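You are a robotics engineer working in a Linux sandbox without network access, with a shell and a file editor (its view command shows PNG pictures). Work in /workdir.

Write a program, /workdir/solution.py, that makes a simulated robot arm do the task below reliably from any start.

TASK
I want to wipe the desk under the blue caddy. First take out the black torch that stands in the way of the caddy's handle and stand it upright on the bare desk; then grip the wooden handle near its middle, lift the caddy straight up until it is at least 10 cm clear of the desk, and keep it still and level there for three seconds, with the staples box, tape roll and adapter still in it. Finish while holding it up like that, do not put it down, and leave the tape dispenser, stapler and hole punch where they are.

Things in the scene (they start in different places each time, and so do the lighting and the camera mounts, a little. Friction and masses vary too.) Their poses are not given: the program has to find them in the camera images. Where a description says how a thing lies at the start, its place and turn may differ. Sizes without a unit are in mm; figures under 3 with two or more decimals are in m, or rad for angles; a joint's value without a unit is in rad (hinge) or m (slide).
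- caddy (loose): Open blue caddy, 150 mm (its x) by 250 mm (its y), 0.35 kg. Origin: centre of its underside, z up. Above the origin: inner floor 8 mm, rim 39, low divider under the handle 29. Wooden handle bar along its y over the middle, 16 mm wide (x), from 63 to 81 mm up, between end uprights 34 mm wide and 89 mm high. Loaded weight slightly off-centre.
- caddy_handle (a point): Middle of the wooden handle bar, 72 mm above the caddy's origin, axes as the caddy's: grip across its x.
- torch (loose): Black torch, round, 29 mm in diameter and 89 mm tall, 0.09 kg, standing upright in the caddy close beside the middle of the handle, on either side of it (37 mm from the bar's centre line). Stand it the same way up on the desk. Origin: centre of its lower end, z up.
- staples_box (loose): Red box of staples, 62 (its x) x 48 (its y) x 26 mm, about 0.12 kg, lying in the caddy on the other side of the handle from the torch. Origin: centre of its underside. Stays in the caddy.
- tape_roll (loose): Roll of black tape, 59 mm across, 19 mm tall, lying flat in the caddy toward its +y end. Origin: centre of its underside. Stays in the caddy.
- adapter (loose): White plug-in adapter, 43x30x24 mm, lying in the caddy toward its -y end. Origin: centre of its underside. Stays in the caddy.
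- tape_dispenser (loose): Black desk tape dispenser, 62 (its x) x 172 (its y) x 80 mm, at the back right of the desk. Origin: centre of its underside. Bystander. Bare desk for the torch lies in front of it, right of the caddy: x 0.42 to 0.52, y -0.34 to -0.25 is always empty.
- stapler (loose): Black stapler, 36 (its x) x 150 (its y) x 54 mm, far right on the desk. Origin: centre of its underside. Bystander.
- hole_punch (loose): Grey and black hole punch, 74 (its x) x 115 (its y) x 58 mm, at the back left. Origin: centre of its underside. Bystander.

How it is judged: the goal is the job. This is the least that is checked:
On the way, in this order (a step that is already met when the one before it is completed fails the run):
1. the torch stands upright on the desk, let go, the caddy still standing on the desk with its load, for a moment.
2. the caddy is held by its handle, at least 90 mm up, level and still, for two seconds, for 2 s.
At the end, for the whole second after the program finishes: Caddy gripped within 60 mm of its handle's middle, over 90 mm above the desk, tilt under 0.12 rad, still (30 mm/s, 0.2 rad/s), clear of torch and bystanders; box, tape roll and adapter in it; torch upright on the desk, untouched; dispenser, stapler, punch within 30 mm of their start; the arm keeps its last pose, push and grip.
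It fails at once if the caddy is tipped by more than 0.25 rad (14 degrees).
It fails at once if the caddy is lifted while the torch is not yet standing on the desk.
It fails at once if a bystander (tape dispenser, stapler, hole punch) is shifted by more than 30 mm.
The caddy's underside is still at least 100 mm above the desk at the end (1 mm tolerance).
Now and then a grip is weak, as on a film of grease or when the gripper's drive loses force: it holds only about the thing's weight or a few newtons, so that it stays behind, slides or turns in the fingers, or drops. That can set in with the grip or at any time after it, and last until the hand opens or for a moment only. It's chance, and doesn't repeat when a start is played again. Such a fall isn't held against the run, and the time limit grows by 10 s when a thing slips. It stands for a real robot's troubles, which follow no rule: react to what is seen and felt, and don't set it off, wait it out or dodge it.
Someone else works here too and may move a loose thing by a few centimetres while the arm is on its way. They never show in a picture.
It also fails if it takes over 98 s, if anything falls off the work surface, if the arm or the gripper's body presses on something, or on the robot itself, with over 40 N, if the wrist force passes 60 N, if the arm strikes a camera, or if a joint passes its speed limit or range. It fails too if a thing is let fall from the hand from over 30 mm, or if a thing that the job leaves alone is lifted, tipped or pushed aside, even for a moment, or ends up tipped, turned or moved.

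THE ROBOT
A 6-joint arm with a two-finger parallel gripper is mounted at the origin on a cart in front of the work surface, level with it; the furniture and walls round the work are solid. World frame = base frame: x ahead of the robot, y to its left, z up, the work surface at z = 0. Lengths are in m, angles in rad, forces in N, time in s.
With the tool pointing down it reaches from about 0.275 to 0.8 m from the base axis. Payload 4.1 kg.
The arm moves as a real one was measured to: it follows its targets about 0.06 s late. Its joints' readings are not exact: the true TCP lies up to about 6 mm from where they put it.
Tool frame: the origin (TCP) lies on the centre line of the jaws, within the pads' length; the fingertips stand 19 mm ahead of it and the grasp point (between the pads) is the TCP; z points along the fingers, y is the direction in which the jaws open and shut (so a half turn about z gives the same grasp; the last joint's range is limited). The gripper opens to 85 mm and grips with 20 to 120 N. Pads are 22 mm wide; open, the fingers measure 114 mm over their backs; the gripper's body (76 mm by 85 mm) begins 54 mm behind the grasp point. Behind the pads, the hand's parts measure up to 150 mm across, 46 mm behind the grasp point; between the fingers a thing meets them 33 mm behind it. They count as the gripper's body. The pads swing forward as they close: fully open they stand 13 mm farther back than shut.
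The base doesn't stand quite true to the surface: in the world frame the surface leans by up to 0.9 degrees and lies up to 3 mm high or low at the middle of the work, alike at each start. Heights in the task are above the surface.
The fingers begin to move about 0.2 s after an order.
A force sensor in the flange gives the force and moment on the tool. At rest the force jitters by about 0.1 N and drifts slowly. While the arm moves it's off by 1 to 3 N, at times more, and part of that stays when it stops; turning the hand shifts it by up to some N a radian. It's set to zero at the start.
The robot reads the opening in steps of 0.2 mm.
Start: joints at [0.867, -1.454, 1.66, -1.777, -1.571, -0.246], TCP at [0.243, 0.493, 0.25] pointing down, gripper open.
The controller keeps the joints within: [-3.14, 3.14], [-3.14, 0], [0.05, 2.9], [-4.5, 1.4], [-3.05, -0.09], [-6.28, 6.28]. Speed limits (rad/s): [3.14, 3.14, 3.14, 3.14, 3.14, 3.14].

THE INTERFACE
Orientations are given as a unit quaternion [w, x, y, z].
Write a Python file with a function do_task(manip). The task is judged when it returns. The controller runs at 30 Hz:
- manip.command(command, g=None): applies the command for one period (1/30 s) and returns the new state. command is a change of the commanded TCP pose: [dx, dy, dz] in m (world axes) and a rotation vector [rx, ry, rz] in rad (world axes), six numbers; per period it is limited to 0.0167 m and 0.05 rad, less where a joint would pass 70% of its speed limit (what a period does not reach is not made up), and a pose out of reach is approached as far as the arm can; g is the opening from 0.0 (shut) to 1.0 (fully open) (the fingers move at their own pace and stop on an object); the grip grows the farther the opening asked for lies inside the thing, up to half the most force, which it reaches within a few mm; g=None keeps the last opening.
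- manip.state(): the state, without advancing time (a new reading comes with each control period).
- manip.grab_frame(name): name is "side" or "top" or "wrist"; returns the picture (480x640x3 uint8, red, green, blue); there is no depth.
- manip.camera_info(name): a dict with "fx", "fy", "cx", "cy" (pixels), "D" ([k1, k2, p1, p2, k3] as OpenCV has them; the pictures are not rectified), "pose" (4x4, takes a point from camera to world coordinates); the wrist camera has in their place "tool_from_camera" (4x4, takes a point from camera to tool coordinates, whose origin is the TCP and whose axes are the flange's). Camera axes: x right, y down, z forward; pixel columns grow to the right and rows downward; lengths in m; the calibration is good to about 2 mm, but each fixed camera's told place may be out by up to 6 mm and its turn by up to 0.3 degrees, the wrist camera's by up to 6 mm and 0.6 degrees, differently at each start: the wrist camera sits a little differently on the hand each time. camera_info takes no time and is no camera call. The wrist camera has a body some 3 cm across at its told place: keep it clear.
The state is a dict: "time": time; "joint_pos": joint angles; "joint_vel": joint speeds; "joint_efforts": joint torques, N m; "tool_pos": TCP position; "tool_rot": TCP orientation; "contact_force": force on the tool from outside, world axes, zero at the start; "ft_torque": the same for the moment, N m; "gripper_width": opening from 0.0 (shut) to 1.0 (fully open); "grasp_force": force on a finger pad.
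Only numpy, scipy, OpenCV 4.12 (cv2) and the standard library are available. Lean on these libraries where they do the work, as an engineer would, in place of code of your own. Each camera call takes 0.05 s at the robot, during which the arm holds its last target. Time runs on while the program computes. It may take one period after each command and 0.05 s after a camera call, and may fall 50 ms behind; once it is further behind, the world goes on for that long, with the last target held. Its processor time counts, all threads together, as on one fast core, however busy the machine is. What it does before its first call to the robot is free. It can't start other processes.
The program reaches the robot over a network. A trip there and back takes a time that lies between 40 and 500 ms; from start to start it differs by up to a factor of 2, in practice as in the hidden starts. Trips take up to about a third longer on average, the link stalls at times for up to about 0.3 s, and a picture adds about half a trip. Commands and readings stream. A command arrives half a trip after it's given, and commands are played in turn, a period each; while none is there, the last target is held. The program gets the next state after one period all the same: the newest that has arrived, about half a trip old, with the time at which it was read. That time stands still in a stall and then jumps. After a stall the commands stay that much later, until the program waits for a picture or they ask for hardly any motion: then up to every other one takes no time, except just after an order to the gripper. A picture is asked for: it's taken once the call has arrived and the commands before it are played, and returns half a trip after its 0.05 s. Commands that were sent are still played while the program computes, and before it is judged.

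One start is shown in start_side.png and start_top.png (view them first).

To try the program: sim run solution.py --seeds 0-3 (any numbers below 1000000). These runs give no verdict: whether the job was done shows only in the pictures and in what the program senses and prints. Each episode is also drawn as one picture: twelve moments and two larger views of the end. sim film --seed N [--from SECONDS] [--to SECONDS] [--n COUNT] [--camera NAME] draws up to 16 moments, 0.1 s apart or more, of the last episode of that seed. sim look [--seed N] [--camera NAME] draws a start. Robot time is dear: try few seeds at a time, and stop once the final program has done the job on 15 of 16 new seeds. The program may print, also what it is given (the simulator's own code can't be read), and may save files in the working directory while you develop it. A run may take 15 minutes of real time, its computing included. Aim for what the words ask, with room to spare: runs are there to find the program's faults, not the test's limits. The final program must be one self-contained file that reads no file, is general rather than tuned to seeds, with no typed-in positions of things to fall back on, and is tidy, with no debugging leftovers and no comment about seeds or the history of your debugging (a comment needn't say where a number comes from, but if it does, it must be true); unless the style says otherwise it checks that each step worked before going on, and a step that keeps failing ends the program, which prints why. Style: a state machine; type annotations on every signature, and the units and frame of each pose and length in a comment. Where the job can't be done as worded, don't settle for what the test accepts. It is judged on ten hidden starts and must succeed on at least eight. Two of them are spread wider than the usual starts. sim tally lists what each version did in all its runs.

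View /workdir/start_side.png

View /workdir/start_top.png

```bash
cd /workdir; ls -la; sim --help; sim run --help; sim look --help; sim film --help; nproc; python3 -V
```

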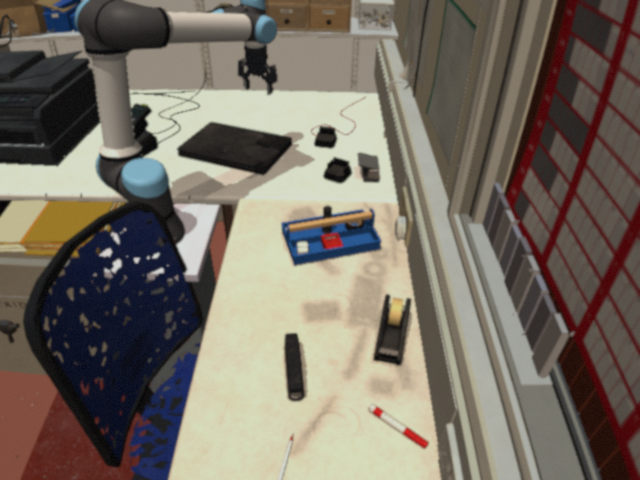

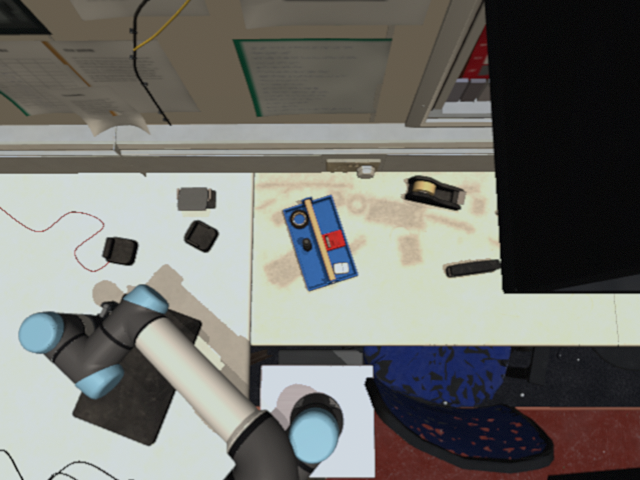

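```text
total 828
drwxr-xr-x  3 agent agent   4096 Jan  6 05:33 .
drwxr-xr-x 23 root  root    4096 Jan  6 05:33 ..
drwxr-xr-x  2 agent agent   4096 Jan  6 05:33 pics
-rw-r--r--  1 agent agent 446688 Jan  1  1970 start_side.png
-rw-r--r--  1 agent agent 383973 Jan  1  1970 start_top.png
usage: sim [-h] {run,look,film,tally} ...

positional arguments:
  {run,look,film,tally}

options:
  -h, --help            show this help message and exit
usage: sim run [-h] [--seeds SEEDS] [--film] program

positional arguments:
  program

options:
  -h, --help     show this help message and exit
  --seeds SEEDS
  --film
usage: sim look [-h] [--seed SEED] [--camera CAMERA]

options:
  -h, --help       show this help message and exit
  --seed SEED
  --camera CAMERA
usage: sim film [-h] [--seed SEED] [--from START] [--to STOP] [--n N]
                [--camera CAMERA]

options:
  -h, --help       show this help message and exit
  --seed SEED
  --from START
  --to STOP
  --n N
  --camera CAMERA
4
Python 3.13.15
```

```bash
cd /workdir; mkdir -p d; cat > probe.py <<'E'
import numpy as np, cv2, pickle, time
def do_task(manip):
    for n in ("side","top","wrist"):
        print(n, manip.camera_info(n))
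    print(manip.state())
E
sim run probe.py --seeds 0; for s in 1 2 3 4 5 6; do sim look --seed $s --camera top; done; ls pics; sim tally
```

```text
seed 0: ran (1.3 s)
  peaks (forces smoothed over 0.04 s; joint_speed as a share of its limit): {'wrist_N': 0.02, 'joint_speed': 0.0}
  printed:
    side {'fx': 475.546502862682, 'fy': 475.546502862682, 'cx': 323.43021765425067, 'cy': 231.06978826999082, 'D': array([-0.12936437,  0.        ,  0.        ,  0.        ,  0.        ]), 'pose': array([[ 0.99922059, -0.03925061,  0.00419482,  0.47153318],
           [-0.02781509, -0.62470125,  0.78036829, -1.05282812],
           [-0.02800942, -0.77987674, -0.62530611,  0.89007895],
           [ 0.        ,  0.        ,  0.        ,  1.        ]])}
    top {'fx': 498.20402514921227, 'fy': 498.20402514921227, 'cx': 321.0194550363718, 'cy': 244.56245070367038, 'D': array([0.00308584, 0.        , 0.        , 0.        , 0.        ]), 'pose': array([[ 0.00260878, -0.98441413,  0.17584656,  0.25383799],
           [-0.99999295, -0.00304332, -0.0022015 , -0.00520082],
           [ 0.00270235, -0.17583958, -0.98441513,  1.43338164],
           [ 0.        ,  0.        ,  0.        ,  1.        ]])}
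    wrist {'fx': 421.5334729519176, 'fy': 421.5334729519176, 'cx': 315.55380693023693, 'cy': 241.65749035287877, 'D': array([-0.0664457,  0.       ,  0.       ,  0.       ,  0.       ]), 'tool_from_camera': array([[-3.69375705e-04, -9.50211163e-01, -3.11606498e-01,
             8.03993631e-02],
           [ 9.99999183e-01,  3.02352504e-05, -1.27758978e-03,
             1.51895510e-02],
           [ 1.22340157e-03, -3.11606716e-01,  9.50210376e-01,
            -1.23809029e-01],
           [ 0.00000000e+00,  0.00000000e+00,  0.00000000e+00,
             1.00000000e+00]])}
    {'time': 0.0, 'joint_pos': array([ 0.86688 , -1.453512,  1.660032, -1.777296, -1.5708  , -0.246156]), 'joint_vel': array([ 0.00153996, -0.00095705, -0.00443209, -0.00034071, -0.00356604,
           -0.00015184]), 'joint_efforts': array([-2.96133629e-01, -2.76996922e+01, -2.27093381e+01, -2.53491463e+00,
           -1.15122307e-02,  1.84029851e-03]), 'tool_pos': array([0.24306935, 0.49334067, 0.25029665]), 'tool_rot': array([ 4.85279107e-06,  8.49099561e-01,  5.28232841e-01, -9.11691699e-06]), 'contact_force': array([0., 0., 0.]), 'ft_torque': array([-9.06042205e-05, -1.27483033e-03,  7.71158123e-04]), 'grasp_force': 0.0, 'gripper_width': 1.0001405152224825}
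1 run
picture: /workdir/pics/look_1.png
picture: /workdir/pics/look_2.png
picture: /workdir/pics/look_3.png
picture: /workdir/pics/look_4.png
picture: /workdir/pics/look_5.png
picture: /workdir/pics/look_6.png
look_1.png
look_2.png
look_3.png
look_4.png
look_5.png
look_6.png
version 1, probe.py: 1 runs, on seeds 0; peak wrist force 0 N, highest fall 0 mm, largest shift of a thing to be left alone 0 mm
The program as it stands hasn't run.
```

```bash
cd /workdir; python3 -c "
import cv2,numpy as np
I=[cv2.imread(f'pics/look_{i}.png') for i in range(1,7)];print(I[0].shape)
I=[cv2.resize(i[130:370,160:540],None,fx=1.7,fy=1.7,interpolation=cv2.INTER_CUBIC) for i in I]
cv2.imwrite('d/m.png',np.vstack([np.hstack(I[:3]),np.hstack(I[3:])]))"; sim look --seed 1 --camera wrist
```

View /workdir/d/m.png

View /workdir/pics/look_1.png

```text
(480, 640, 3)
picture: /workdir/pics/look_7.png
```

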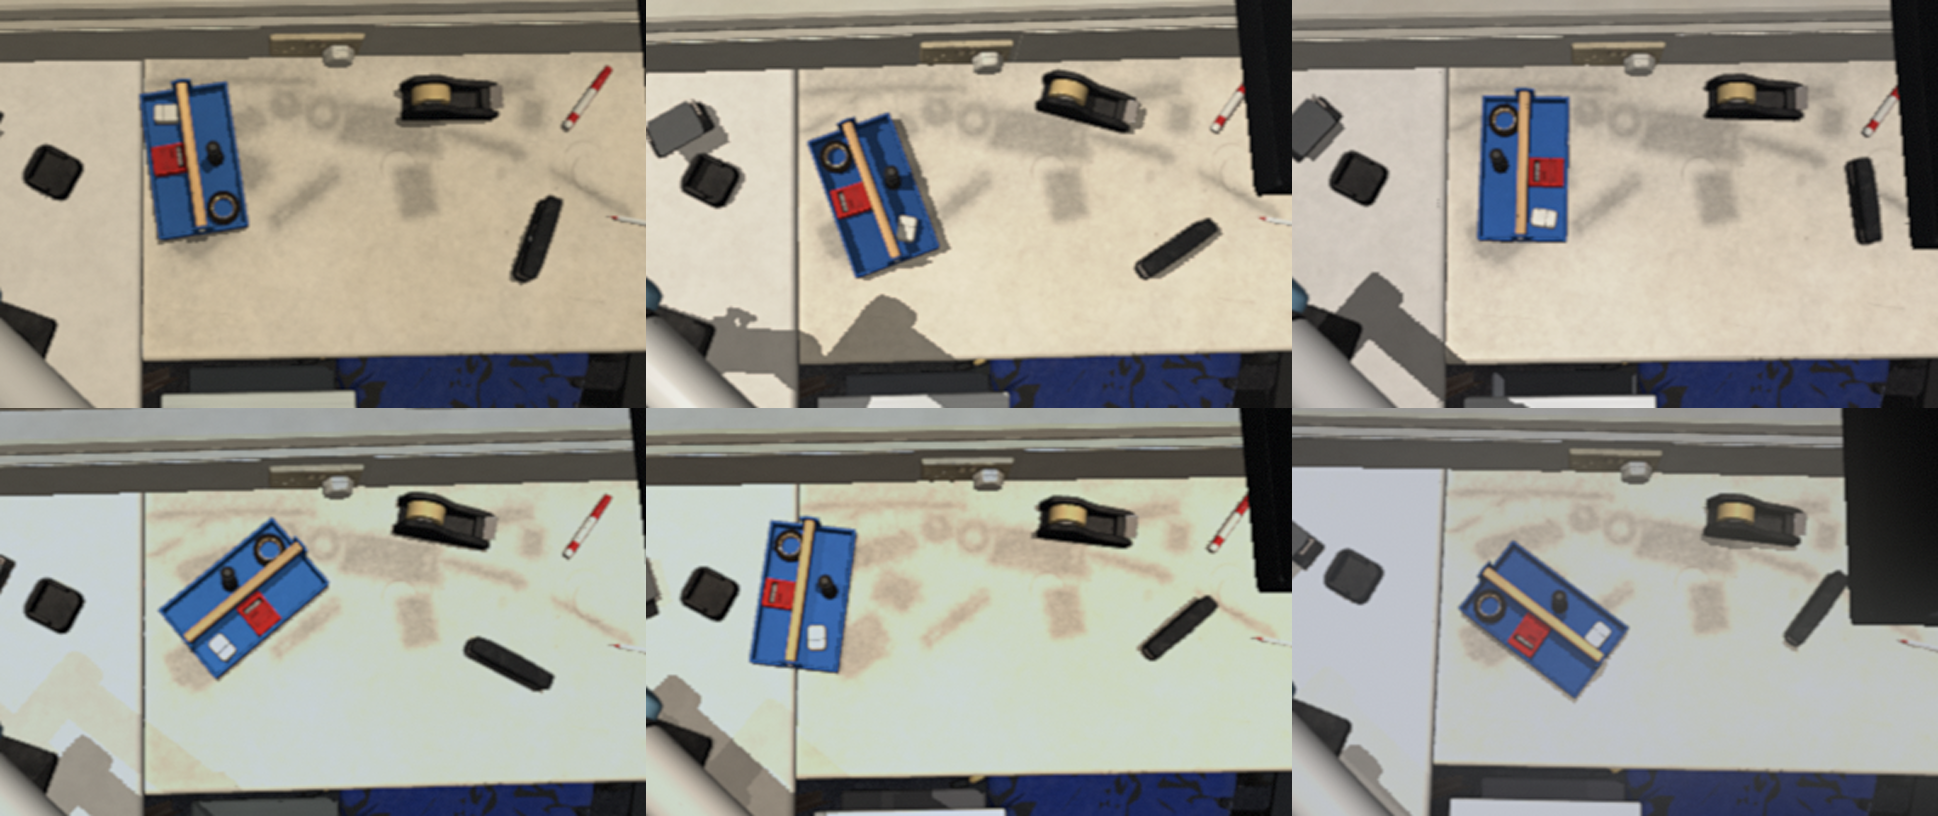

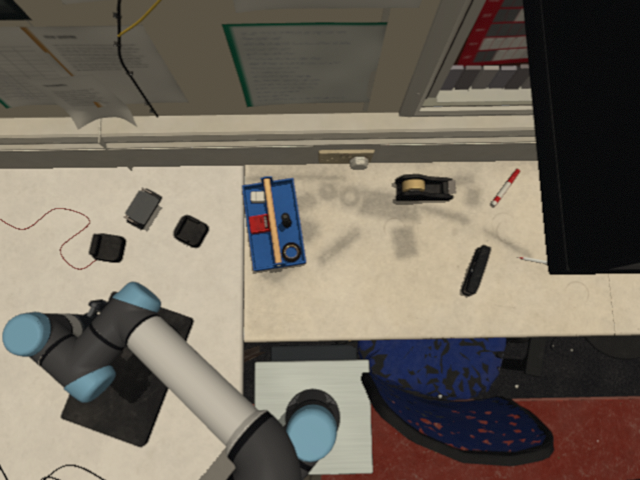

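```bash
cd /workdir; cat > probe.py <<'E'
import numpy as np, cv2, pickle, time, os
from scipy.spatial.transform import Rotation as Rot
def rot(s): return Rot.from_quat(np.roll(s['tool_rot'],-1))
def down(yaw): return Rot.from_euler('z',yaw)*Rot.from_euler('x',np.pi)
def do_task(m):
    s=m.state(); P=[s['tool_pos'].copy(),rot(s)]
    info={n:m.camera_info(n) for n in('top','side','wrist')}
    shots=[]
    def shot(n,tag):
        t0=m.state()['time']; im=m.grab_frame(n); s=m.state(); shots.append((n,tag,im,s)); print(tag,t0,s['time'],s['tool_pos']-P[0],s['contact_force'],s['gripper_width']); return im
    def move(p,R,T,g=None):
        n=int(T*30); dp=np.array(p)-P[0]; dr=(R*P[1].inv()).as_rotvec()
        u=np.linspace(0,1,n+1); u=u*u*(3-2*u)
        for d in np.diff(u): m.command(np.r_[dp*d,dr*d],g)
        for _ in range(10): m.command(np.zeros(6),g)
        P[0]=np.array(p);P[1]=R
    im=shot('top','top'); shot('side','side'); shot('wrist','w0')
    h=cv2.cvtColor(im,cv2.COLOR_RGB2HSV); b=((h[...,0]>100)&(h[...,0]<118)&(h[...,1]>120)&(h[...,2]>60)).astype(np.uint8)
    b[335:]=0;b[:150]=0;b[:,:190]=0
    b=cv2.morphologyEx(b,cv2.MORPH_CLOSE,np.ones((9,9)))
    n,l,st,_=cv2.connectedComponentsWithStats(b); k=1+np.argmax(st[1:,4]); v,u=np.nonzero(l==k)
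    c=info['top']; T=c['pose']; d=np.c_[(u-c['cx'])/c['fx'],(v-c['cy'])/c['fy'],np.ones(len(u))]@T[:3,:3].T
    p=T[:3,3]+d*((0.03-T[2,3])/d[:,2])[:,None]
    (x,y),(w,hh),a=cv2.minAreaRect(p[:,:2].astype(np.float32)); a=np.radians(a)+(np.pi/2 if w>hh else 0); a=a%np.pi
    print(x,y,w,hh,a)
    e=np.array([np.cos(a),np.sin(a),0]); C=np.array([x,y,0])
    move(C+[0,0,.25],down(a),3); shot('wrist','w1'); shot('top','top1')
    move(C+[0,0,.16]+e*.037,down(a),1.2); shot('wrist','w2')
    move(C+[0,0,.16]-e*.037,down(a),1.2); shot('wrist','w3')
    move(C+[0,0,.16],down(a-np.pi/2),2); shot('wrist','w4')
    move(C+[0,0,.16],down(a-np.pi/2),1,0.4); shot('wrist','w5')
    move(C+[0,0,.16],down(a-np.pi/2),1,0.0); shot('wrist','w6'); shot('side','side1')
    k=len([f for f in os.listdir('d') if f.startswith('p') and f.endswith('pkl')])
    pickle.dump((info,shots),open(f'd/p{int(x*1e4)}.pkl','wb'))
E
sim run probe.py --seeds 1-2; ls d
```

```text
seed 1: ran (18.2 s)
  peaks (forces smoothed over 0.04 s; joint_speed as a share of its limit): {'wrist_N': 0.93, 'joint_speed': 0.39}
  printed:
    top 0.0 0.325 [-7.25134149e-06 -8.08522192e-06  1.68026604e-05] [-0.01442821  0.06994733 -0.00874593] 1.0001405152224825
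    side 0.325 0.85 [-1.06509748e-05  7.23492324e-06  2.96111230e-05] [-0.04369993  0.03700109  0.15380578] 1.0001405152224825
    w0 0.85 1.3083 [-3.38105743e-07 -1.50054165e-05  1.09985303e-05] [0.12341933 0.04811006 0.16375452] 1.0001405152224825
    0.5405532717704773 0.11154744774103165 0.2658410668373108 0.1478279083967209 1.7132638270738803
    w1 4.6583 5.1333 [-8.63701006e-07 -2.13968073e-06  1.46204008e-05] [1.579748   2.62257733 0.11345991] 1.0001405152224825
    top1 5.1333 5.6667 [-4.23954714e-06 -1.18045958e-05  3.26956416e-05] [1.18984982 2.44272069 0.22451863] 1.0001405152224825
    w2 7.2 7.7167 [ 5.16938609e-06 -1.00255819e-06  1.00309598e-05] [1.43088358 2.10216524 0.44999515] 1.0001405152224825
    w3 9.2583 9.7583 [-1.00999642e-05 -4.50108186e-06 -1.41443770e-05] [1.39119107 2.74855563 0.03733659] 1.0001405152224825
    w4 12.1083 12.625 [-1.90162874e-06 -5.47158638e-06  2.25707916e-06] [-3.78320311 -0.71211267  0.07490517] 1.0001405152224825
    w5 13.9583 14.45 [-5.32120307e-06 -1.95353433e-06  4.42040406e-06] [-4.11403744 -0.82804795  0.19511355] 0.40081967213114755
    w6 15.7833 16.275 [7.02886064e-06 7.33694367e-06 2.72310139e-05] [-3.83555088 -0.84309616  0.09797813] 0.0
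    side1 16.275 16.7583 [-1.30596474e-05  2.38415525e-06 -3.20426196e-06] [-3.90448413 -0.87744125 -0.04049033] 0.0
seed 2: ran (16.5 s)
  peaks (forces smoothed over 0.04 s; joint_speed as a share of its limit): {'wrist_N': 0.99, 'joint_speed': 0.39}
  printed:
    top 0.0 0.225 [-1.13133383e-05 -3.89260624e-06  1.38058457e-05] [-0.16144163  0.01762335 -0.0884832 ] 1.0001405152224825
    side 0.225 0.5333 [ 2.86575030e-06 -1.79756767e-06  8.00813490e-06] [ 0.11700675 -0.02105153  0.07912553] 1.0001405152224825
    w0 0.5333 0.875 [ 3.60623683e-05 -7.42950772e-06  2.10056932e-05] [ 0.21706795  0.0363949  -0.12110461] 1.0001405152224825
    0.4999527931213379 0.06326361000537872 0.2633519768714905 0.1486015021800995 1.895601012689736
    w1 4.2167 4.6 [ 1.43666828e-05 -6.23650982e-06 -5.31512208e-06] [0.16532151 1.09637083 0.2587372 ] 1.0001405152224825
    top1 4.6 4.9167 [1.35260438e-06 1.30321950e-05 1.51099504e-06] [0.24189542 1.13830433 0.32564242] 1.0001405152224825
    w2 6.4417 6.8083 [ 9.03045674e-06 -1.20636771e-05  1.19250862e-06] [0.08732258 0.55867009 0.06565734] 1.0001405152224825
    w3 8.3583 8.7 [1.12853657e-05 1.30345676e-05 5.48818850e-07] [ 0.0140008   1.15596713 -0.04661148] 1.0001405152224825
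    w4 11.0417 11.3917 [2.59255752e-05 1.07024903e-06 7.44241422e-06] [-0.85438202 -1.41845472  0.01105728] 1.0001405152224825
    w5 12.725 13.0833 [1.54819665e-05 8.18842280e-06 6.64631920e-06] [-0.56317701 -1.53132118 -0.17175103] 0.40081967213114755
    w6 14.4083 14.75 [ 5.96101568e-06 -2.21807020e-06  1.04800886e-05] [-0.45189572 -1.56082012  0.068232  ] 0.0
    side1 14.75 15.0917 [ 5.72061442e-06 -2.74104291e-06  1.16800165e-05] [-0.91141381 -1.36201707  0.03677141] 0.0
seed 1 drawn, picture: /workdir/pics/film_3_1.png
seed 2 drawn, picture: /workdir/pics/film_3_2.png
2 run
m.png
p4999.pkl
p5405.pkl
```

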